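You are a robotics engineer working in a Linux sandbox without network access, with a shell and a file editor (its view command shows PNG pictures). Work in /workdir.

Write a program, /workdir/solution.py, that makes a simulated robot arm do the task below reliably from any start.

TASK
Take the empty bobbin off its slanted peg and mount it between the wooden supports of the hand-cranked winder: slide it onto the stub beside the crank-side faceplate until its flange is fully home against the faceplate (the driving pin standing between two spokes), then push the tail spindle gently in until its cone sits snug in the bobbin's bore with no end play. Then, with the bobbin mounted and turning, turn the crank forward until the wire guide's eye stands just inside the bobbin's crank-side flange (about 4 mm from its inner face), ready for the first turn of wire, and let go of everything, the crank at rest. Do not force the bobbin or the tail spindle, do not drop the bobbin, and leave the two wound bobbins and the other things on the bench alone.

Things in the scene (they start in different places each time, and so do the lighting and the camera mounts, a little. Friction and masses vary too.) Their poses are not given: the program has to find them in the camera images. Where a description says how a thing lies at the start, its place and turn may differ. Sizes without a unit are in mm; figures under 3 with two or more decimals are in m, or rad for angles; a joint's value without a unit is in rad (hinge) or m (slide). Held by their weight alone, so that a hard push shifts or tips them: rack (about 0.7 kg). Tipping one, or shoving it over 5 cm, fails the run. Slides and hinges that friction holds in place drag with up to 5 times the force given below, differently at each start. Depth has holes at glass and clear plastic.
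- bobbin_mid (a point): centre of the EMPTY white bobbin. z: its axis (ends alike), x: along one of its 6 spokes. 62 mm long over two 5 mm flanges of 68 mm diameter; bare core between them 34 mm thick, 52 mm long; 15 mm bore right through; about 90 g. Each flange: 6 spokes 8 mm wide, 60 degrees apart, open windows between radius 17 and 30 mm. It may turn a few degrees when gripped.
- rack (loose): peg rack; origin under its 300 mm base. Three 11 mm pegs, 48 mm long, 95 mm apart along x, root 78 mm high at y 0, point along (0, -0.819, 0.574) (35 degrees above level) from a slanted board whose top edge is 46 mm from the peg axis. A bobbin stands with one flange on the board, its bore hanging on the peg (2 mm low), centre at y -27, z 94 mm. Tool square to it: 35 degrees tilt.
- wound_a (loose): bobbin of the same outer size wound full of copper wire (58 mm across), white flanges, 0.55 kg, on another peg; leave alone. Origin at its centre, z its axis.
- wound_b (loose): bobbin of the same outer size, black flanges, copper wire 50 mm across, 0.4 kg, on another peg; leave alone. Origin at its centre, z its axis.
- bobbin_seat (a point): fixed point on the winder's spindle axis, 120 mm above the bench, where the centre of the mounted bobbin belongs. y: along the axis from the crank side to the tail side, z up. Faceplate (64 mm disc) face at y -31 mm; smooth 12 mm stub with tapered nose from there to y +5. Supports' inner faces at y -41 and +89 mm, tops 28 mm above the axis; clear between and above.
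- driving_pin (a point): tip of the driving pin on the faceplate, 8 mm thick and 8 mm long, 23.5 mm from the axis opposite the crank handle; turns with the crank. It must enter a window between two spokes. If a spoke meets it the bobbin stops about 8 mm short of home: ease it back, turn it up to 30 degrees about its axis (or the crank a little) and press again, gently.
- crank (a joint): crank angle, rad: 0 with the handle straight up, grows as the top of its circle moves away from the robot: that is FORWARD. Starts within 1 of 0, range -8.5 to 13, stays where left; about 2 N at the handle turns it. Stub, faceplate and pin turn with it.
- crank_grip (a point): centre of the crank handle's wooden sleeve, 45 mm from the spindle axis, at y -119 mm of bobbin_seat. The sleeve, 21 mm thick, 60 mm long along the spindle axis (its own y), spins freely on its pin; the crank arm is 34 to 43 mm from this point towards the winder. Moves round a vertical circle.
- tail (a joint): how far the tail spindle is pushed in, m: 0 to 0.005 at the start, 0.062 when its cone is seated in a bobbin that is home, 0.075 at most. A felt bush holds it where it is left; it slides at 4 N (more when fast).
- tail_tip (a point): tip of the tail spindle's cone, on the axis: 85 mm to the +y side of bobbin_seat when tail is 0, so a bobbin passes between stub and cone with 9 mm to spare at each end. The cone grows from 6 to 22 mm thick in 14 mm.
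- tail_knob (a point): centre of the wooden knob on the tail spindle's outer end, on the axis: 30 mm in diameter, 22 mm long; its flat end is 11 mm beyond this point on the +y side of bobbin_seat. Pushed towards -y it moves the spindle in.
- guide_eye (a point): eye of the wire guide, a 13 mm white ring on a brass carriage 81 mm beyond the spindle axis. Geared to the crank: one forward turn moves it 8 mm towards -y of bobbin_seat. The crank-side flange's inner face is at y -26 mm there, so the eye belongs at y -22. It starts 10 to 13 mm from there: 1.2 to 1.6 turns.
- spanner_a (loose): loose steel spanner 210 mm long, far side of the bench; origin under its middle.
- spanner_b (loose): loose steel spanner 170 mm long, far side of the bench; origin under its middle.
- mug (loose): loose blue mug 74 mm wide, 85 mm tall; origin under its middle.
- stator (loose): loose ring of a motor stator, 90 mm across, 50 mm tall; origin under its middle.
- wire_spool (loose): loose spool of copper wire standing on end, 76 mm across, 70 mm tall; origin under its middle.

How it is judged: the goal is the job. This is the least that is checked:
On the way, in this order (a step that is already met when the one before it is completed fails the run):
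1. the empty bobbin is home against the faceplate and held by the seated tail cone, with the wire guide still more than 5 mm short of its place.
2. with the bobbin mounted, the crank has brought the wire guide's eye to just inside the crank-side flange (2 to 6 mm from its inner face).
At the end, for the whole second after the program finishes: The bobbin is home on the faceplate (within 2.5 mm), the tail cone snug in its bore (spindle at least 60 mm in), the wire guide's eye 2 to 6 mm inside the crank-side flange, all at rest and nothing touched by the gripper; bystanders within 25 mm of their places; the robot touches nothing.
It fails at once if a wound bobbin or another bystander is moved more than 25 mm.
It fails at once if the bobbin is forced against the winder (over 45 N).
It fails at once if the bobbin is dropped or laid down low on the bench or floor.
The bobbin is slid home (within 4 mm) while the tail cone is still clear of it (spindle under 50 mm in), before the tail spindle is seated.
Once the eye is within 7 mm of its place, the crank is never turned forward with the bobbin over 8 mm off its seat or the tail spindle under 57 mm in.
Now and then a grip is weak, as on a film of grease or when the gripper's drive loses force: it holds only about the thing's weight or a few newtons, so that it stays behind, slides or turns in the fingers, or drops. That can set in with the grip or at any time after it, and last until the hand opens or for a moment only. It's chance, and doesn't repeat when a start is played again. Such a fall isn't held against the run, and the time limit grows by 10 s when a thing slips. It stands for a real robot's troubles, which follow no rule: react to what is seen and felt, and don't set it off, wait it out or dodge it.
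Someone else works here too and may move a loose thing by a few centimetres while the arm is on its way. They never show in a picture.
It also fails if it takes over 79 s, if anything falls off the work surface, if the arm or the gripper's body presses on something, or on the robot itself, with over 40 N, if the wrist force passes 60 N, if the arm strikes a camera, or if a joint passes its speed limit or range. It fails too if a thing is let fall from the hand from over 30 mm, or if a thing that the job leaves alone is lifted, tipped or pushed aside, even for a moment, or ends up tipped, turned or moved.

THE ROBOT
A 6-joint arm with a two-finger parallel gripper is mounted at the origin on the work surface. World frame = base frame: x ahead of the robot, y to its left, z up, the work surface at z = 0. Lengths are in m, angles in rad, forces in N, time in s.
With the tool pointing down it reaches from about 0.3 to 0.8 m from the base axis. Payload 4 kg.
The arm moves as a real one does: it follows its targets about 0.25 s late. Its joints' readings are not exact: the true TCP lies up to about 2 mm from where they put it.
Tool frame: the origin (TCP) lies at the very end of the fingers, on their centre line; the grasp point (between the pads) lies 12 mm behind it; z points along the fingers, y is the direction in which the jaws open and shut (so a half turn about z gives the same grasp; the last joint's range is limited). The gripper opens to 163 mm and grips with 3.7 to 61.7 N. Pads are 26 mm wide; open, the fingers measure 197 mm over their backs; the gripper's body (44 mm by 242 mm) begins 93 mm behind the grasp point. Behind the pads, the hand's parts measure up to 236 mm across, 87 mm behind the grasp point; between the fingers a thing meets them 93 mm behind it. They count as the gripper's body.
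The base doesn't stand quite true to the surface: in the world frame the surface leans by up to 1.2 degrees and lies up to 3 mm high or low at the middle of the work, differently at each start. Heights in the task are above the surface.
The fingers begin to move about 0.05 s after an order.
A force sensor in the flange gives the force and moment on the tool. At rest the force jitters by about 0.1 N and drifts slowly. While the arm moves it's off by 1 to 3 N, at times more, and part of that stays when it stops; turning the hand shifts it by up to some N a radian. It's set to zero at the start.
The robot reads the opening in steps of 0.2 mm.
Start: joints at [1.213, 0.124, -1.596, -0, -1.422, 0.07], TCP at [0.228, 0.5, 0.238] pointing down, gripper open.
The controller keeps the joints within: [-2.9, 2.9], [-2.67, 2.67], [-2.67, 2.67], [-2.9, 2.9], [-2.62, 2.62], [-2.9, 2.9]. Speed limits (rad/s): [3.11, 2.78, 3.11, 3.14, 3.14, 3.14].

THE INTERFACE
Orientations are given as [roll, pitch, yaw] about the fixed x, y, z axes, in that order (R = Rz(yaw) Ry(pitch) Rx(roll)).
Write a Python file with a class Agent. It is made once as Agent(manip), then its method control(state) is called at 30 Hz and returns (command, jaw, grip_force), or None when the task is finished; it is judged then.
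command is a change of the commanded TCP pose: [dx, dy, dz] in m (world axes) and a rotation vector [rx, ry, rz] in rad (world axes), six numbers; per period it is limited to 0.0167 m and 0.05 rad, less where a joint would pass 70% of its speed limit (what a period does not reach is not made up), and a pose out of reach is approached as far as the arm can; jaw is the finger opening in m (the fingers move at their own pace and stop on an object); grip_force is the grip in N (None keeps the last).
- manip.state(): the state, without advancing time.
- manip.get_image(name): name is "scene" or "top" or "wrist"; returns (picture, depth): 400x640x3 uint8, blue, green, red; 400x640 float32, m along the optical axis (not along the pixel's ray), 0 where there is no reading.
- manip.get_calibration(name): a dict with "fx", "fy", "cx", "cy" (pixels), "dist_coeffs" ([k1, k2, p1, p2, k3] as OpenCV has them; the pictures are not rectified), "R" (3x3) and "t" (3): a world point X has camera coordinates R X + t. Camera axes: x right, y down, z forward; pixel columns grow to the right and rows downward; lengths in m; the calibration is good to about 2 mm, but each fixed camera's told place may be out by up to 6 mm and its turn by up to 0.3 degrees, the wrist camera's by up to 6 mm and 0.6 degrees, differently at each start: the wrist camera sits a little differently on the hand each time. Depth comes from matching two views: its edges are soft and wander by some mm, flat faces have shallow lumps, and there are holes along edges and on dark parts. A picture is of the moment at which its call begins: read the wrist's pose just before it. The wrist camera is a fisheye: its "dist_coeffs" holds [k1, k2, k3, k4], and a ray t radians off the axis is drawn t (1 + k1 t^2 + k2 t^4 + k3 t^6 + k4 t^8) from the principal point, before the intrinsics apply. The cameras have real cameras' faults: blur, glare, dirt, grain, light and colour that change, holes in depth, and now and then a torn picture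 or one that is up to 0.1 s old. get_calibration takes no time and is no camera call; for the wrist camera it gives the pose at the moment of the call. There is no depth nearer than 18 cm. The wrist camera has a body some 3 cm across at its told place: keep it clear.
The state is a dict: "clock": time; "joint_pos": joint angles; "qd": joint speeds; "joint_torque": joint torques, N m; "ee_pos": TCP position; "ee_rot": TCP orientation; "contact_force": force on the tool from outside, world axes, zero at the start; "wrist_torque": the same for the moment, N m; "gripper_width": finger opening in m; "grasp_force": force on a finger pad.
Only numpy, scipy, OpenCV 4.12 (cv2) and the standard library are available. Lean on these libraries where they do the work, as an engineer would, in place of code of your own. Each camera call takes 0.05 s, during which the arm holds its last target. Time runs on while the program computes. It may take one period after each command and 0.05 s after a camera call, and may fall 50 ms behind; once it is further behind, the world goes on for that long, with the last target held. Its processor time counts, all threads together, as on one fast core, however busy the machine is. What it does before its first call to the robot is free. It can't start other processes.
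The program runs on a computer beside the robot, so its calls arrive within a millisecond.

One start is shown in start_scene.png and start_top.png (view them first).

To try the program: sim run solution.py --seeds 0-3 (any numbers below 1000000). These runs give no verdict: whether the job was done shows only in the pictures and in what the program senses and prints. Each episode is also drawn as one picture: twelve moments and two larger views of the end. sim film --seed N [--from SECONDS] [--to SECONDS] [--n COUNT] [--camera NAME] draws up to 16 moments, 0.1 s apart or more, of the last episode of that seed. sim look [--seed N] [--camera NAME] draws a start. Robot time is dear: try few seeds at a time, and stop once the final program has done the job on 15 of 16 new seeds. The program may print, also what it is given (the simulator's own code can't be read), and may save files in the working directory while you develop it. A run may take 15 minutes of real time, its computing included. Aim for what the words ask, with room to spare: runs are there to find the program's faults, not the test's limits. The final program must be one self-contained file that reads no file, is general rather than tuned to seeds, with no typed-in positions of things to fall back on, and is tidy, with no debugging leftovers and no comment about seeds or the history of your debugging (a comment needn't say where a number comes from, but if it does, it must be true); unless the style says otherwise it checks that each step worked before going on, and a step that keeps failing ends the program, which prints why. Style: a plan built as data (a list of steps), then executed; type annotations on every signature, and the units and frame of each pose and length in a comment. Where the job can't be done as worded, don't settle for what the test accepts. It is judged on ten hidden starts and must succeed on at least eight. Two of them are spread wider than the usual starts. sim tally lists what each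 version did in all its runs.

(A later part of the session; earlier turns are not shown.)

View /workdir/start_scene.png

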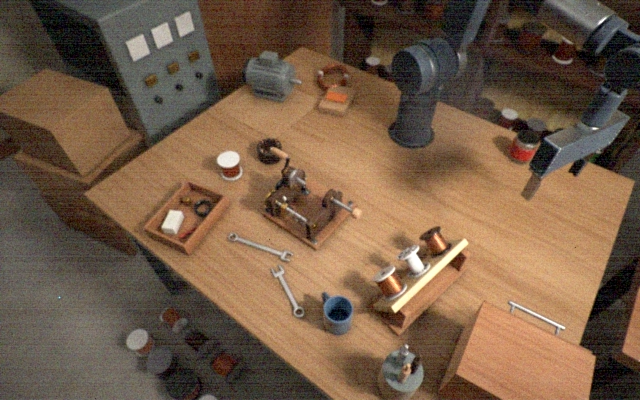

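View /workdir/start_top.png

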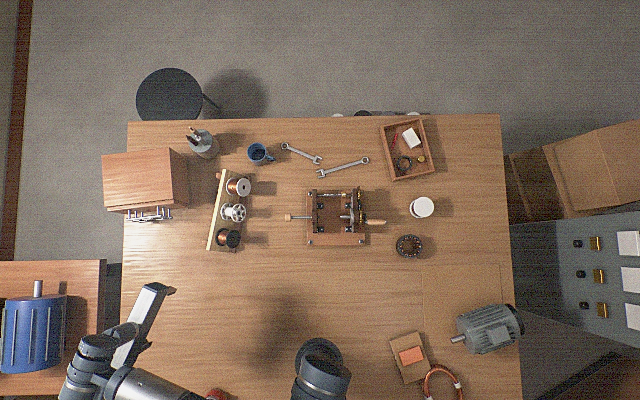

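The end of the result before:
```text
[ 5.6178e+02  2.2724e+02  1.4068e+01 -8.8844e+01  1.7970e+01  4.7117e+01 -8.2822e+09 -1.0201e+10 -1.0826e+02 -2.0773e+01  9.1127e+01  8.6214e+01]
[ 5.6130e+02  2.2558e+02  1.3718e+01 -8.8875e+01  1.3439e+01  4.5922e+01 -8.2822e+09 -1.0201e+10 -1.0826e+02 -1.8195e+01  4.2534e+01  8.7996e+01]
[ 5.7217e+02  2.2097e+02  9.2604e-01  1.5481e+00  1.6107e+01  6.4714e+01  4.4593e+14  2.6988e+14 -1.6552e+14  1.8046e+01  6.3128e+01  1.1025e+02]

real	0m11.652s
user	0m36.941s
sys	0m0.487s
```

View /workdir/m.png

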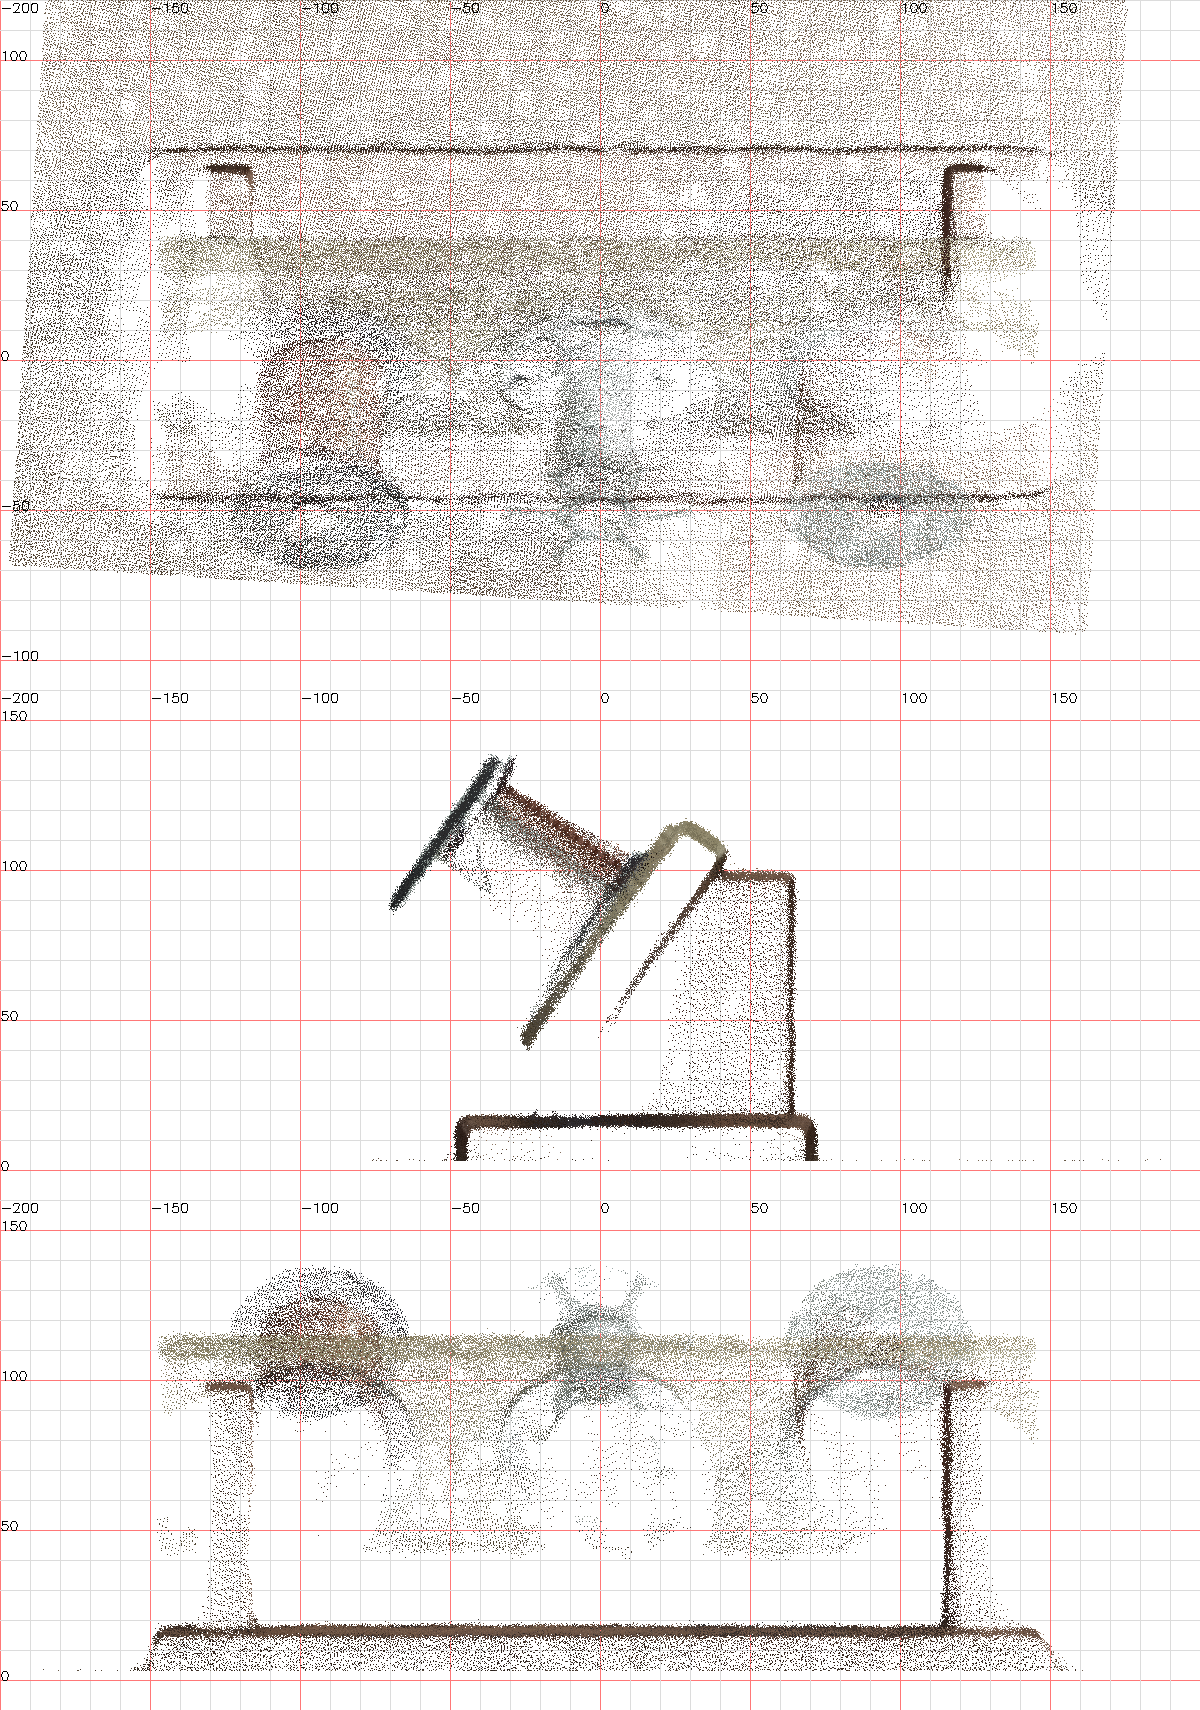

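```bash
cd /workdir; python3 -c "import scipy,numpy;print(scipy.__version__,numpy.__version__)"
cat > solution.py <<'E'
"""Mount the empty bobbin on the hand winder and crank the wire guide to its starting place.

Lengths are in mm, angles in rad, forces in N and times in s; metres appear only at the robot's
interface. Frames:
  world   the robot's base
  tool    origin at the TCP, z along the fingers, y across the jaws, x towards the wrist camera
  winder  origin at the bobbin's seat, y along the spindle towards the tail, z up
  rack    origin under its base, x along the row of pegs, z up
  bobbin  origin at its centre, y along its axis, z along a spoke
"""
from __future__ import annotations

from collections import deque
from dataclasses import dataclass
from typing import Any, Callable, Generator, Optional, Sequence

import cv2
import numpy as np
from scipy.ndimage import map_coordinates
from scipy.optimize import least_squares
from scipy.spatial.transform import Rotation

cv2.setNumThreads(1)

Array = np.ndarray
Command = tuple[Array, float, float]
Motion = Generator[Command, None, Any]
Shape = Callable[[Array], Array]  # points (mm, the shape's frame) -> signed distances (mm)

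PERIOD = 1 / 30  # s
DEG = np.pi / 180
X, Y, Z = np.eye(3)

JAW_OPEN = 163.0  # mm
GRIP_DEPTH = 16.0  # mm by which the TCP passes the axis of what it grips
CORE_DIAMETER = 34.0  # mm
SPOKE_PITCH = 60 * DEG
PEG_XS = (-95.0, 0.0, 95.0)  # mm, rack x
PEG_TILT = 35 * DEG
SEAT_HEIGHT = 120.0  # mm above the bench
ENTRY_Y = 43.0  # mm, winder y of the bobbin's centre when it passes between stub and cone
KNOB_DIAMETER = 30.0  # mm
KNOB_OUT_Y = 198.0  # mm, winder y of the knob's centre with the tail spindle fully out
TAIL_SEATED = 62.0  # mm of tail travel
CRANK_RADIUS = 45.0  # mm
HANDLE_DIAMETER = 21.0  # mm
HANDLE_Y = -116.0  # mm, winder y at which the handle is gripped
EYE_X = 81.0  # mm, winder x
EYE_GOAL_Y = -22.0  # mm, winder y
EYE_LEAD = 8.0 / (2 * np.pi)  # mm of eye travel per rad of crank


class StepFailed(Exception):
    """A step's check did not pass."""


def require(condition: Any, reason: str) -> None:
    if not condition:
        raise StepFailed(reason)


# ---------------------------------------------------------------------------- geometry

@dataclass(frozen=True)
class Pose:
    """A frame within its parent frame: rotation matrix and origin (mm)."""

    R: Array
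    p: Array

    def __matmul__(self, other: Pose) -> Pose:
        return Pose(self.R @ other.R, self.R @ other.p + self.p)

    def inverse(self) -> Pose:
        return Pose(self.R.T, -self.R.T @ self.p)

    def to_parent(self, points: Array) -> Array:
        return points @ self.R.T + self.p

    def to_local(self, points: Array) -> Array:
        return (points - self.p) @ self.R

    def moved(self, offset: Array) -> Pose:
        """This frame shifted by an offset (mm) in the parent's axes."""
        return Pose(self.R, self.p + offset)


def shift(x: float = 0.0, y: float = 0.0, z: float = 0.0) -> Pose:
    return Pose(np.eye(3), np.array([x, y, z], float))


def turn(rotvec: Array) -> Pose:
    return Pose(cv2.Rodrigues(np.asarray(rotvec, float))[0], np.zeros(3))


def nudge(x: Array) -> Pose:
    """The pose of six fit parameters: a shift in mm and a rotation vector in mrad."""
    return turn(x[3:6] / 1000).moved(x[:3])


def rotvec_between(a: Pose, b: Pose) -> Array:
    """The rotation vector (rad, parent axes) that turns a into b."""
    return Rotation.from_matrix(b.R @ a.R.T).as_rotvec()


def wrap(angle: float, period: float) -> float:
    return (angle + period / 2) % period - period / 2


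def smoothstep(u: float) -> float:
    return u * u * (3 - 2 * u)


# The tool in a parent frame whose z is up: pointing down, its x along the parent's y.
DOWN = turn(90 * DEG * Z) @ turn(np.pi * X)
# The board's face in the rack frame: origin at the middle peg's root, pegs along -y.
BOARD = shift(z=78) @ turn(-PEG_TILT * X)


def on_peg(peg_x: float) -> Pose:
    """A bobbin hanging on the peg at peg_x (mm), in the rack frame."""
    return BOARD @ shift(peg_x, -31, -2)


# ---------------------------------------------------------------------------- shapes (mm)

def box(points: Array, low: Sequence[float], high: Sequence[float]) -> Array:
    a, b, c = (np.maximum(low[i] - points[:, i], points[:, i] - high[i]) for i in range(3))
    outside = np.sqrt(np.maximum(a, 0) ** 2 + np.maximum(b, 0) ** 2 + np.maximum(c, 0) ** 2)
    return outside + np.minimum(np.maximum(np.maximum(a, b), c), 0)


def rod(points: Array, radius: float, y0: float, y1: float, x: float = 0, z: float = 0) -> Array:
    """A cylinder along y."""
    a = np.sqrt((points[:, 0] - x) ** 2 + (points[:, 2] - z) ** 2) - radius
    b = np.maximum(y0 - points[:, 1], points[:, 1] - y1)
    outside = np.sqrt(np.maximum(a, 0) ** 2 + np.maximum(b, 0) ** 2)
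    return outside + np.minimum(np.maximum(a, b), 0)


def winder_shape(points: Array) -> Array:
    """The parts of the winder that keep their outline, and the bench under it."""
    return np.minimum.reduce([
        points[:, 2] + SEAT_HEIGHT,
        box(points, (-102, -91, -130), (108, 131, -100)),  # base
        box(points, (-55, -59, -130), (101, -41, -18)), rod(points, 28, -59, -41),  # crank support
        box(points, (-55, 89, -130), (101, 107, -18)), rod(points, 28, 89, 107),  # tail support
        rod(points, 32, -39, -31), rod(points, 6, -35, 1),  # faceplate and stub
        rod(points, 6, 95, 182),  # tail spindle
        rod(points, 5, -45, 95, x=85, z=-40),  # lead screw
    ])


def bobbin_shape(points: Array, core_radius: float = CORE_DIAMETER / 2) -> Array:
    return np.minimum.reduce([rod(points, core_radius, -31, 31),
                              rod(points, 34, -31, -26), rod(points, 34, 26, 31)])


def rack_shape(points: Array) -> Array:
    """The rack, the flanges of a bobbin on every peg, and the bench under it."""
    board = BOARD.to_local(points)
    nearest_peg = np.clip(np.round(board[:, 0] / PEG_XS[2]), -1, 1) * PEG_XS[2]
    return np.minimum.reduce([
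        points[:, 2],
        box(points, (-150, -46, -10), (150, 70, 16)),  # base
        box(np.abs(points), (116, 36, -10), (132, 64, 98)) + 100 * (points[:, 1] < 0),  # posts
        box(board, (-150, 0, -46), (150, 18, 46)),
        rod(board, 34, -62, -57, x=nearest_peg, z=-2), rod(board, 34, -5, 0, x=nearest_peg, z=-2),
    ])


def loaded_rack_shape(points: Array) -> Array:
    """The rack with a half-wound bobbin on every peg."""
    return np.minimum.reduce([rack_shape(points)] + [
        bobbin_shape(on_peg(x).to_local(points), 24) for x in PEG_XS])


# ---------------------------------------------------------------------------- vision

@dataclass(frozen=True)
class View:
    """One picture with the told pose of its camera."""

    camera: Pose  # world
    image: Array
    points: Array  # per pixel, mm, camera frame
    valid: Array  # per pixel: has a depth
    smooth: Array  # per pixel: has a depth and is away from depth edges


class Camera:
    def __init__(self, manip: Any, name: str) -> None:
        self.manip, self.name = manip, name
        told = manip.get_calibration(name)
        self.matrix = np.array([[told["fx"], 0, told["cx"]], [0, told["fy"], told["cy"]], [0, 0, 1]])
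        self.distortion = np.array(told["dist_coeffs"], float)
        lens = cv2.fisheye if name == "wrist" else cv2
        maps = lens.undistortPoints(
            np.dstack(np.meshgrid(np.arange(640.0), np.arange(400.0))).reshape(-1, 1, 2),
            self.matrix, self.distortion).reshape(400, 640, 2)
        self.rays = np.dstack([maps, np.ones((400, 640))]).astype(np.float32)

    def take(self) -> View:
        told = self.manip.get_calibration(self.name)
        image, depth = self.manip.get_image(self.name)
        depth = depth * np.float32(1000)
        kernel = np.ones((5, 5), np.uint8)
        nearest, farthest = cv2.erode(depth, kernel), cv2.dilate(depth, kernel)
        camera = Pose(np.array(told["R"]), 1000 * np.array(told["t"])).inverse()
        return View(camera, image, self.rays * depth[..., None], depth > 0,
                    (nearest > 0) & (farthest - nearest < 16))


def thin(points: Array, count: int) -> Array:
    """At most count rows, evenly spread."""
    return points[np.linspace(0, len(points) - 1, min(count, len(points))).astype(int)]


def within(points: Array, low: Sequence[float], high: Sequence[float]) -> Array:
    return ((points > low) & (points < high)).all(axis=-1)


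def robust_fit(residuals: Callable[[Array], Array], start: Array, scales: Sequence[float]) -> Array:
    """Least squares that ignores outliers ever more strictly; scales are in the residuals' unit."""
    x = np.array(start, float)
    for scale in scales:
        x = least_squares(residuals, x, loss="soft_l1" if scale > 2 else "cauchy", f_scale=scale,
                          ftol=1e-3, max_nfev=12, x_scale="jac").x
    return x


def inlier_share(distances: Array, tolerance: float = 2.5) -> float:
    return float(np.mean(np.abs(distances) < tolerance)) if len(distances) else 0.0


def bench_frame(points: Array) -> Pose:
    """A frame on the bench surface under the world's origin, from world points (mm)."""
    sample = thin(points[np.abs(points[:, 2]) < 30], 2000)
    a, b, c = robust_fit(lambda k: sample[:, :2] @ k[:2] + k[2] - sample[:, 2], np.zeros(3), (3, 2))
    return shift(z=c) @ turn(np.array([b, -a, 0]))


class Outline:
    """A shape's height map at a range of yaws, for finding it anywhere on the bench."""

    CELL = 5.0  # mm
    LOW, HIGH = np.array([100.0, -600.0]), np.array([1000.0, 800.0])  # mm, bench x and y searched

    def __init__(self, shape: Shape, bench_z: float, half_size: Sequence[float], yaws: Array) -> None:
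        self.bench_z, self.yaws = bench_z, yaws
        reach = int(np.hypot(*half_size) / self.CELL) + 1
        axis = np.arange(-reach, reach + 1) * self.CELL
        heights = np.arange(0.0, 160.0, 4.0)
        grid = np.stack(np.meshgrid(axis, axis, heights + bench_z, indexing="ij"), axis=-1)
        solid = shape(grid.reshape(-1, 3)).reshape(grid.shape[:3]) < 2
        top = cv2.GaussianBlur((solid * heights).max(axis=2).astype(np.float32), (0, 0), 1)
        mask = (np.abs(grid[:, :, 0, :2]) <= half_size).all(axis=2).astype(np.float32)
        turns = [cv2.getRotationMatrix2D((reach, reach), yaw / DEG, 1) for yaw in yaws]
        self.templates = [[cv2.warpAffine(a, m, a.shape) for a in (top, mask)] for m in turns]
        self.reach = reach

    def find(self, points: Array, bench: Pose) -> tuple[Pose, float]:
        """The best match among world points (mm): its world pose and rms height error (mm)."""
        local = bench.to_local(points)
        local = local[within(local, (*self.LOW, -20), (*self.HIGH, 200))]
        size = ((self.HIGH - self.LOW) / self.CELL).astype(int)
        cells = np.ravel_multi_index(((local[:, :2] - self.LOW) / self.CELL).astype(int).T, size)
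        total, count = (
            cv2.GaussianBlur(np.bincount(cells, w, size.prod()).reshape(size).astype(np.float32), (0, 0), 0.8)
            for w in (local[:, 2], None))
        height = total / np.maximum(count, 1e-3)
        matches = []
        for yaw, (top, mask) in zip(self.yaws, self.templates):
            error = (cv2.matchTemplate(height * height, mask, cv2.TM_CCORR)
                     - 2 * cv2.matchTemplate(height, top * mask, cv2.TM_CCORR) + (top * top * mask).sum())
            lowest, _, (col, row), _ = cv2.minMaxLoc(error)
            matches.append((lowest / mask.sum(), yaw, row, col))
        error, yaw, row, col = min(matches)
        x, y = self.LOW + (np.array([row, col]) + self.reach + 0.5) * self.CELL
        return bench @ shift(x, y, -self.bench_z) @ turn(yaw * Z), float(np.sqrt(max(error, 0)))


def fit_pose(shape: Shape, guess: Pose, points: Array, scales: Sequence[float]) -> Pose:
    """The world pose that lays a shape's surface on world points (mm)."""
    local = guess.to_local(points)
    return guess @ nudge(robust_fit(lambda x: shape(nudge(x).to_local(local)), np.zeros(6), scales))


def sample_mask(local: Array, low: Sequence[float], high: Sequence[float], raised_z: float, count: int) -> Array:
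    """Indices of points (mm) within a box, three in four of them above raised_z."""
    inside, raised = within(local, low, high), local[:, 2] > raised_z
    return np.concatenate([thin(np.flatnonzero(inside & raised), count * 3 // 4),
                           thin(np.flatnonzero(inside & ~raised), count // 4)])


def sample_winder(local: Array, count: int) -> Array:
    return sample_mask(local, (-110, -60, -135), (112, 180, 40), -85, count)


def sample_rack(local: Array, count: int) -> Array:
    return sample_mask(local, (-175, -85, -15), (175, 95, 150), 28, count)


def fit_winder_and_camera(views: Sequence[View], guess: Pose) -> tuple[Pose, Pose, float]:
    """The winder's world pose and the wrist camera's pose within its told frame, from views taken
    with the hand turned different ways; also the share of points that fit in the worst view."""
    samples = []
    for view in views:
        points = view.points[view.smooth][::3]
        samples.append(points[sample_winder(guess.to_local(view.camera.to_parent(points)), 1000)])

    def distances(x: Array) -> list[Array]:
        from_world, mount = (guess @ nudge(x[:6])).inverse(), nudge(x[6:])
        return [(from_world @ view.camera @ mount).to_parent(s) for view, s in zip(views, samples)]

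    def residuals(x: Array) -> Array:
        return np.concatenate([winder_shape(np.vstack(distances(x))), 0.15 * x[6:]])

    x = robust_fit(residuals, np.zeros(12), (4, 1))
    return guess @ nudge(x[:6]), nudge(x[6:]), min(inlier_share(winder_shape(p)) for p in distances(x))


def handle_centre(angle: float) -> Array:
    """The point of the crank handle that is gripped (mm, winder frame)."""
    return np.array([CRANK_RADIUS * np.sin(angle), HANDLE_Y, CRANK_RADIUS * np.cos(angle)])


def measure_crank(local: Array) -> float:
    """The crank's angle within one turn, from points in the winder frame (mm)."""
    points = local[within(local, (-60, -140, -52), (60, -97, 60))]
    points = thin(points[np.abs(np.hypot(points[:, 0], points[:, 2]) - CRANK_RADIUS) < 14], 500)

    def distances(angle: Array) -> Array:
        x, _, z = handle_centre(angle[0])
        return rod(points, HANDLE_DIAMETER / 2, -150, -88, x, z)

    start = max(np.arange(-180, 180, 4)[:, None] * DEG, key=lambda a: inlier_share(distances(a)))
    require(len(points) > 60 and inlier_share(distances(start)) > 0.5, "the crank handle is not in sight")
    return float(robust_fit(distances, start, (1.5,))[0])


def measure_eye(local: Array) -> float:
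    """The winder y (mm) of the guide's eye, from points in the winder frame (mm)."""
    ys = local[within(local, (EYE_X - 9, -37, -10), (EYE_X + 9, 60, 12)), 1]
    require(len(ys) > 25, "the wire guide's eye is not in sight")
    ys = ys[np.abs(ys - np.median(ys)) < 10]
    return float(np.mean(np.percentile(ys, (10, 90))))


def measure_tail(local: Array) -> float:
    """How far the tail spindle is in (mm), from points in the winder frame (mm)."""
    radius = np.hypot(local[:, 0], local[:, 2])
    ys = local[(np.abs(radius - 14.5) < 2.5) & (local[:, 2] > 8) & (np.abs(local[:, 1] - 164) < 50), 1]
    require(len(ys) > 60, "the tail knob is not in sight")
    ys = ys[np.abs(ys - np.median(ys)) < 16]
    return KNOB_OUT_Y - float(np.mean(np.percentile(ys, (5, 95))))


def measure_mounted_bobbin(local: Array) -> float:
    """The winder y (mm) of a bobbin on the stub, from points in the winder frame (mm)."""
    points = thin(local[within(local, (-38, -29, -5), (38, 75, 38))], 700)

    def distances(x: Array) -> Array:
        return bobbin_shape((shift(y=x[0], z=x[1]) @ turn(x[2] / 1000 * X)).to_local(points))

    start = max((np.array([y, -2.0, 0]) for y in range(0, 36, 2)), key=lambda x: inlier_share(distances(x)))
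    x = robust_fit(distances, start, (1.5,))
    core = (np.abs(np.hypot(points[:, 0], points[:, 2]) - CORE_DIAMETER / 2) < 5).sum()
    require(core > 100 and inlier_share(distances(x)) > 0.6, "no bobbin is seen on the stub")
    return float(x[0])


def spoke_angle(local: Array) -> tuple[float, float]:
    """The turn about y that brings z onto a spoke of the -y flange, and how strongly spokes show
    (0 for a solid flange), from points in the bobbin's frame (mm)."""
    radius = np.hypot(local[:, 0], local[:, 2])
    face = local[(np.abs(radius - 23.5) < 4) & (np.abs(local[:, 1] + 31) < 3)]
    if len(face) < 50:
        return 0.0, 0.0
    harmonic = np.exp(6j * np.arctan2(face[:, 0], face[:, 2])).mean()
    return float(np.angle(harmonic) / 6), float(np.abs(harmonic))


# ---------------------------------------------------------------------------- arm

class Arm:
    """Motions of the arm as generators that yield one command per period."""

    def __init__(self, state: dict[str, Any]) -> None:
        self.forces: deque[Array] = deque(maxlen=3)  # world
        self.poses: deque[Pose] = deque(maxlen=4)  # TCP, world
        self.update(state)
        self.target = self.pose  # commanded TCP, world
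        self.jaw = JAW_OPEN  # mm, commanded
        self.grip = 30.0
        self.force_zero = np.zeros(3)

    def update(self, state: dict[str, Any]) -> None:
        self.clock = state["clock"]
        self.pose = Pose(Rotation.from_euler("xyz", state["ee_rot"]).as_matrix(), 1000 * np.array(state["ee_pos"]))
        self.width = 1000 * state["gripper_width"]  # mm
        self.pad_force = state["grasp_force"]
        self.forces.append(np.array(state["contact_force"]))
        self.poses.append(self.pose)

    @property
    def force(self) -> Array:
        """The force on the tool since the last tare (world axes)."""
        return np.mean(self.forces, axis=0) - self.force_zero

    def tare(self) -> None:
        self.force_zero = np.mean(self.forces, axis=0)

    def command(self, target: Pose) -> Command:
        change = np.concatenate([(target.p - self.target.p) / 1000, rotvec_between(self.target, target)])
        self.target = target
        return change, self.jaw / 1000, self.grip

    def wait(self, seconds: float) -> Motion:
        for _ in range(round(seconds / PERIOD)):
            yield self.command(self.target)

    def settle(self, speed: float = 5.0) -> Motion:
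        """Wait until the hand moves slower than speed (mm/s)."""
        yield from self.wait(0.2)
        for _ in range(40):
            old = self.poses[0]
            travel = np.linalg.norm(self.pose.p - old.p) + 200 * np.linalg.norm(rotvec_between(old, self.pose))
            if travel < speed * 3 * PERIOD:
                return
            yield self.command(self.target)

    def move(self, goal: Pose, speed: float = 420.0, guard: Optional[float] = None) -> Motion:
        """Go straight to a world pose at up to speed (mm/s); fail at a force above guard."""
        start, spin = self.target, rotvec_between(self.target, goal)
        distance = np.linalg.norm(goal.p - start.p)
        seconds = max(0.2, 1.5 * distance / speed, np.sqrt(6 * distance / 1500), 1.5 * np.linalg.norm(spin) / 1.35)
        periods = int(np.ceil(seconds / PERIOD))
        for i in range(1, periods + 1):
            if guard is not None and np.linalg.norm(self.force) > guard:
                yield from self.go_slack()
                raise StepFailed(f"the hand met something with over {guard:.0f} N")
            u = smoothstep(i / periods)
            yield self.command(Pose(turn(u * spin).R @ start.R, start.p + u * (goal.p - start.p)))

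    def go_slack(self) -> Motion:
        """Bring the target back to where the hand is."""
        goal = self.pose.p
        while np.linalg.norm(goal - self.target.p) > 0.01:
            yield self.command(self.target.moved(limited(goal - self.target.p, 12.0)))

    def give(self, axes: Array, dead_band: float = 1.5, gain: float = 1.2) -> Array:
        """One period's world shift (mm) that yields to the force along the given world axes (rows);
        gain is in mm/s per N."""
        force = axes @ self.force
        return limited(gain * PERIOD * (force - np.clip(force, -dead_band, dead_band)) @ axes, 0.5)

    def close_on(self, diameter: float, grip: float) -> Motion:
        """Close the jaws on a thing of the given size (mm), letting the hand centre itself on it."""
        self.jaw, self.grip = 0.0, 8.0
        widths: deque[float] = deque(maxlen=4)
        for i in range(60):
            widths.append(self.width)
            if i > 5 and np.ptp(widths) < 0.3:
                break
            yield self.command(self.target.moved(self.give(self.pose.R.T[1:2])))
        self.grip = grip
        for _ in range(8):
            yield self.command(self.target.moved(self.give(self.pose.R.T[1:2])))
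        require(abs(self.width - diameter) < 4, f"the jaws closed to {self.width:.0f} mm, not {diameter:.0f} mm")

    def open_to(self, width: float) -> Motion:
        """Open the jaws to width (mm)."""
        self.jaw = width
        for _ in range(45):
            if self.width > width - 3:
                return
            yield self.command(self.target)


def limited(vector: Array, length: float) -> Array:
    return vector * min(1.0, length / max(np.linalg.norm(vector), 1e-9))


# ---------------------------------------------------------------------------- the job

@dataclass(frozen=True)
class Step:
    name: str
    run: Callable[[], Motion]
    retry_from: Optional[str] = None  # the step to go back to after a failure; None: this one
    attempts: int = 3


class Agent:
    def __init__(self, manip: Any) -> None:
        self.winder_outline = Outline(winder_shape, -SEAT_HEIGHT, (115, 135), np.arange(-44, 45, 4) * DEG)
        self.rack_outline = Outline(loaded_rack_shape, 0.0, (165, 80), np.arange(-80, 81, 4) * DEG)
        self.top, self.wrist = Camera(manip, "top"), Camera(manip, "wrist")
        self.arm = Arm(manip.state())
        self.mount = shift()  # the wrist camera within its told frame
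        self.bench = self.winder = self.rack = self.bobbin = shift()  # world, until measured
        self.held = shift()  # the bobbin in the tool frame
        self.peg_x = 0.0  # mm, rack x of the empty bobbin
        self.crank = 0.0
        self.eye_y = 0.0  # mm, winder y
        self.tail = 0.0  # mm of travel
        self.plan = [
            Step("survey the bench", self.survey),
            Step("measure the winder", self.measure_winder),
            Step("find the empty bobbin", self.find_bobbin),
            Step("grip the bobbin", self.grip_bobbin, "find the empty bobbin"),
            Step("take it off the peg", self.take_bobbin, "find the empty bobbin"),
            Step("slide it home", self.slide_home),
            Step("let it go", self.release_bobbin),
            Step("seat the tail spindle", self.seat_tail),
            Step("crank the guide to its place", self.crank_guide),
        ]
        self.commands = self.execute()

    def control(self, state: dict[str, Any]) -> Optional[Command]:
        self.arm.update(state)
        return next(self.commands, None)

    def execute(self) -> Motion:
        names = [step.name for step in self.plan]
        failures = dict.fromkeys(names, 0)
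        index = 0
        while index < len(self.plan):
            step = self.plan[index]
            try:
                yield from step.run()
                print(f"{self.arm.clock:5.1f} s  done: {step.name}")
                index += 1
            except StepFailed as failure:
                print(f"{self.arm.clock:5.1f} s  failed to {step.name}: {failure}")
                failures[step.name] += 1
                if failures[step.name] >= step.attempts:
                    print(f"Giving up: could not {step.name}.")
                    return
                index = names.index(step.retry_from or step.name)

    # -- looking

    def look_from(self, tool: Pose) -> Generator[Command, None, View]:
        """Take a wrist picture with the TCP at a world pose."""
        yield from self.arm.move(tool)
        yield from self.arm.settle()
        return self.wrist.take()

    def world_points(self, view: View, mask: Array) -> Array:
        return (view.camera @ self.mount).to_parent(view.points[mask])

    def winder_points(self, view: View) -> Array:
        """A wrist view's points in the winder frame (mm), aligned on the winder's fixed parts."""
        points = self.world_points(view, view.smooth)[::3]
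        points = points[sample_winder(self.winder.to_local(points), 1200)]
        require(len(points) > 300, "the winder is not in sight")
        winder = fit_pose(winder_shape, self.winder, points, (1,))
        require(inlier_share(winder_shape(winder.to_local(points))) > 0.5, "the picture does not match the winder")
        return winder.to_local(self.world_points(view, view.valid))

    def over_winder(self, x: float, y: float, z: float, tilt: float = 0.0) -> Pose:
        """The world pose of a TCP at a point of the winder frame (mm), tilted towards the tail."""
        return self.winder @ shift(x, y, z) @ turn(tilt * X) @ DOWN

    def fit_rack(self, view: View) -> Array:
        """Update the rack's pose from a wrist view; return the view's world points (mm)."""
        points = self.world_points(view, view.smooth)[::3]
        for scales in ((8,), (3, 1)):
            sample = points[sample_rack(self.rack.to_local(points), 1200)]
            require(len(sample) > 500, "the rack is not in sight")
            self.rack = fit_pose(loaded_rack_shape if scales[0] > 4 else rack_shape, self.rack, sample, scales)
        share = inlier_share(rack_shape(self.rack.to_local(sample)))
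        print("rack", self.rack.p, Rotation.from_matrix(self.rack.R).as_euler("xyz") / DEG, share)
        require(share > 0.55, "the picture does not match the rack")
        return self.world_points(view, view.valid)

    # -- steps

    def survey(self) -> Motion:
        yield from self.arm.wait(PERIOD)
        view = self.top.take()
        points = view.camera.to_parent(view.points[view.valid])
        self.bench = bench_frame(points)
        self.winder, winder_error = self.winder_outline.find(points, self.bench)
        self.rack, rack_error = self.rack_outline.find(points, self.bench)
        print("survey", self.winder.p, winder_error, self.rack.p, rack_error)
        require(max(winder_error, rack_error) < 28, "the winder and the rack were not both found")

    def measure_winder(self) -> Motion:
        views = []
        for tool in (self.over_winder(0, 100, 90, -25 * DEG),
                     self.winder @ shift(0, 25, 100) @ turn(-15 * DEG * Y) @ turn(np.pi * X),
                     self.over_winder(10, -45, 100)):
            views.append((yield from self.look_from(tool)))
        self.winder, self.mount, share = fit_winder_and_camera(views, self.winder)
        print("winder", self.winder.p, Rotation.from_matrix(self.winder.R).as_euler("xyz") / DEG, self.mount.p, share)
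        require(share > 0.6, "the pictures do not match the winder")
        local = self.winder.to_local(self.world_points(views[1], views[1].valid))
        self.crank, self.eye_y, self.tail = measure_crank(local), measure_eye(local), measure_tail(local)
        print("crank", self.crank, "eye", self.eye_y, self.eye_y + EYE_LEAD * self.crank, "tail", self.tail)

    def find_bobbin(self) -> Motion:
        self.arm.jaw = JAW_OPEN
        view = yield from self.look_from(self.rack @ shift(0, -170, 225) @ turn(25 * DEG * X) @ DOWN)
        points = self.fit_rack(view)
        spokes = {x: spoke_angle((self.rack @ on_peg(x)).to_local(points)) for x in PEG_XS}
        print(spokes)
        self.peg_x = max(spokes, key=lambda x: spokes[x][1])
        self.spoke, strength = spokes[self.peg_x]
        require(strength > 0.3, "no bobbin on the rack shows spokes")

    def grip_bobbin(self) -> Motion:
        arm = self.arm
        roll = wrap(self.spoke, SPOKE_PITCH / 2)
        grasp = turn(roll * Y) @ shift(z=-GRIP_DEPTH) @ DOWN  # bobbin frame
        arm.jaw = 100.0
        view = yield from self.look_from(self.rack @ on_peg(self.peg_x) @ grasp @ shift(z=-95))
        arm.jaw = CORE_DIAMETER + 22
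        self.fit_rack(view)
        self.bobbin = self.rack @ on_peg(self.peg_x)
        local = self.bobbin.to_local(self.world_points(view, view.smooth))
        local = local[within(local, (-25, -22, 0), (25, 15, 30))]
        x = robust_fit(lambda x: rod(local, 17, -31, 31, *x), np.zeros(2), (1,))
        print("core offset", x, len(local), inlier_share(rod(local, 17, -31, 31, *x)))
        arm.tare()
        yield from arm.move(self.bobbin @ grasp, 160, guard=10)
        yield from arm.settle(8)
        arm.tare()
        self.wrist.take()
        yield from arm.close_on(CORE_DIAMETER, 35)
        self.held = grasp.inverse() @ turn(self.spoke * Y)
        print("width", arm.width, "roll", roll / DEG)

    def take_bobbin(self) -> Motion:
        arm = self.arm
        yield from arm.move(arm.target.moved(-62 * self.bobbin.R[:, 1]), 100, guard=12)
        yield from arm.move(arm.target.moved(110 * Z))
        require(abs(arm.width - CORE_DIAMETER) < 4, "the bobbin is not in the hand")

    def slide_home(self) -> Motion:
        arm = self.arm
        upright = (DOWN @ self.held).R[:, 2]
        roll = wrap(self.crank + SPOKE_PITCH / 2 - np.arctan2(upright[0], upright[2]), SPOKE_PITCH)
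        print("mount roll", roll / DEG)

        def tool(y: float, z: float) -> Pose:
            return self.winder @ shift(0, y, z) @ turn(roll * Y) @ shift(z=-GRIP_DEPTH) @ DOWN

        yield from self.look_from(tool(ENTRY_Y, 95))
        arm.tare()
        yield from arm.move(tool(ENTRY_Y, 0), 160, guard=10)
        yield from arm.settle(3)
        self.wrist.take()
        yield from self.push(tool(0, 0), 8.0)
        print("stopped at", self.winder.to_local((arm.pose @ self.held).p))

    def push(self, goal: Pose, press: float) -> Motion:
        arm = self.arm
        axis, across = -self.winder.R[:, 1], self.winder.R.T[::2]
        arm.tare()
        for _ in range(200):
            left = (goal.p - arm.target.p) @ axis
            resistance = -arm.force @ axis
            if resistance > press or left < -5:
                break
            speed = 20 if left > 12 else 8
            yield arm.command(arm.target.moved(speed * PERIOD * axis + arm.give(across)))
        yield from arm.go_slack()
        yield from arm.wait(0.3)

    def release_bobbin(self) -> Motion:
        arm = self.arm
        self.wrist.take()
        yield from arm.open_to(CORE_DIAMETER + 22)
        yield from arm.move(arm.target @ shift(z=-90), 250)
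        arm.jaw = 120.0
        view = yield from self.look_from(self.over_winder(0, 90, 90, 10 * DEG))
        local = self.winder_points(view)
        print("bobbin y", measure_mounted_bobbin(local), "tail", measure_tail(local))

    def seat_tail(self) -> Motion:
        arm = self.arm
        y = KNOB_OUT_Y - self.tail
        arm.jaw = KNOB_DIAMETER + 16
        yield from arm.move(self.over_winder(0, y, 50))
        arm.tare()
        yield from arm.move(self.over_winder(0, y, -12), 160, guard=10)
        yield from arm.settle(8)
        arm.tare()
        yield from arm.close_on(KNOB_DIAMETER, 50)
        yield from self.push(self.over_winder(0, KNOB_OUT_Y - TAIL_SEATED, -12), 28)
        print("stopped at", self.winder.to_local(arm.pose.p))
        yield from arm.open_to(KNOB_DIAMETER + 16)
        yield from arm.move(self.over_winder(0, 130, 70), 250)
        arm.jaw = JAW_OPEN
        view = yield from self.look_from(self.over_winder(10, 30, 95, 12 * DEG))
        local = self.winder_points(view)
        print("bobbin y", measure_mounted_bobbin(local), "tail", measure_tail(local))

    def crank_guide(self) -> Motion:
        arm = self.arm
        view = yield from self.look_from(self.over_winder(0, HANDLE_Y, 115))
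        local = self.winder_points(view)
        start = measure_crank(local)
        print("crank", start, "eye", measure_eye(local))
        sweep = (self.eye_y - EYE_GOAL_Y) / EYE_LEAD
        arm.jaw = HANDLE_DIAMETER + 24

        def tool(angle: float, lift: float = 0.0) -> Pose:
            return self.over_winder(*(handle_centre(angle) + (lift - 14) * Z))

        yield from arm.move(tool(start, 45))
        arm.tare()
        yield from arm.move(tool(start), 160, guard=10)
        yield from arm.settle(8)
        arm.tare()
        yield from arm.close_on(HANDLE_DIAMETER, 35)
        angle, rate = start, 0.0
        while angle < start + sweep:
            rate = min(1.3, rate + 2 * PERIOD, np.sqrt(2 * 2 * (start + sweep - angle)) + 0.02)
            angle += rate * PERIOD
            yield arm.command(tool(angle))
        yield from arm.settle()
        yield from arm.open_to(HANDLE_DIAMETER + 24)
        yield from arm.move(Pose(arm.target.R, tool(angle, 90 - handle_centre(angle)[2]).p), 250)
        arm.jaw = JAW_OPEN
        view = yield from self.look_from(self.over_winder(10, -20, 115, 15 * DEG))
        local = self.winder_points(view)
        print("eye", measure_eye(local), "bobbin y", measure_mounted_bobbin(local), "tail", measure_tail(local))
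E
cat > hook.py <<'E'

# ---- dev logging
import pickle, os, traceback, time as _t
np.set_printoptions(precision=2, suppress=True, linewidth=150)
_A = Agent; _take = Camera.take; _V = []
def _tk(self):
    v = _take(self); ag = _cur[0]
    _V.append(dict(name=self.name, t=ag.arm.clock, cam=(v.camera.R, v.camera.p), image=v.image, depth=v.points[..., 2].copy(), tool=(ag.arm.pose.R, ag.arm.pose.p), width=ag.arm.width,
      **{k:(getattr(ag,k).R,getattr(ag,k).p) for k in ('mount','winder','rack','held','bench')}))
    return v
Camera.take = _tk; _cur = []
class Agent(_A):
    def __init__(s, m):
        _cur.append(s); s._log = []; s._m=m; super().__init__(m)
    def control(s, st):
        try: r = super().control(st)
        except Exception: traceback.print_exc(); print(traceback.format_exc()); r = None
        a = s.arm
        s._log.append([a.clock, *a.pose.p, *a.target.p, *st['contact_force'], *a.force, a.width, a.pad_force, *st['joint_pos'], *st['wrist_torque']])
        if r is None or (a.clock > 77.5 and not hasattr(s,'_d')):
            s._d=1
            L=np.array(s._log); print('q range', L[:,15:21].min(0), L[:,15:21].max(0))
            f='/workdir/data/r_%d_%d.pkl'%tuple(np.round(s.winder.p[:2])); print(f)
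            pickle.dump(dict(views=_V, log=L, winder=(s.winder.R, s.winder.p), cal={n:s._m.get_calibration(n) for n in ('top','wrist','scene')}), open(f, 'wb'))
        return r
E
cat > dev.sh <<'E'
cd /workdir; cat solution.py hook.py $2 > dev.py; sim run dev.py --seeds $1
E
time bash dev.sh 1
```

```text
1.16.1 2.3.5
seed 1: ran (49.97 s, 0.07 s of it while the program computed)
  peaks (forces smoothed over 0.04 s; joint_speed as a share of its limit): {'wrist_N': 30.21, 'joint_speed': 0.42}
  printed:
    survey [624.69 -97.78 121.51] 20.535137176513672 [572.4  237.51   3.3 ] 12.937414169311523
      0.0 s  done: survey the bench
    winder [ 623.73 -103.05  119.2 ] [0.17 0.8  6.83] [ 4.04 -2.65  2.64] 0.952
    crank -0.08148800032244496 eye -9.760145643105062 -9.863899387536991 tail 3.526823579989582
      8.0 s  done: measure the winder
    rack [572.17 221.6   -0.15] [0.02 1.07 3.21] 0.9316666666666666
    {-95.0: (-0.5160082034492088, 0.005960298252771418), 0.0: (-0.5119363097389533, 0.8720164562858039), 95.0: (0.38204127962095136, 0.008595423146234578)}
      9.7 s  done: find the empty bobbin
    rack [572.92 219.82   0.2 ] [-0.1   0.61  3.23] 0.7775
    core offset [ 0.04 -0.37] 2533 1.0
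    width 33.64 roll 0.6682100724559096
     13.9 s  done: grip the bobbin
     15.5 s  done: take it off the peg
    mount roll -4.668918499436781
    stopped at [ 0.24 -0.91  0.74]
     22.9 s  done: slide it home
    bobbin y -2.5130157473075716 tail 4.75258325429715
     25.0 s  done: let it go
    stopped at [ -0.79 137.55 -10.8 ]
    bobbin y -1.138723451827992 tail 61.37740482142311
     34.5 s  done: seat the tail spindle
    crank -0.043531396203939386 eye -11.884222393692145
    eye -21.85713010358282 bobbin y 1.764100373113879 tail 60.54484943853157
     48.6 s  done: crank the guide to its place
    q range [-0.3   0.07 -1.69 -0.51 -1.66 -1.99] [ 1.21  0.68 -1.13  0.43 -1.12  0.07]
    /workdir/data/r_624_-103.pkl
seed 1 drawn, picture: /workdir/pics/film_3_1.png
1 run

real	3m40.310s
user	0m0.055s
sys	0m0.017s
```

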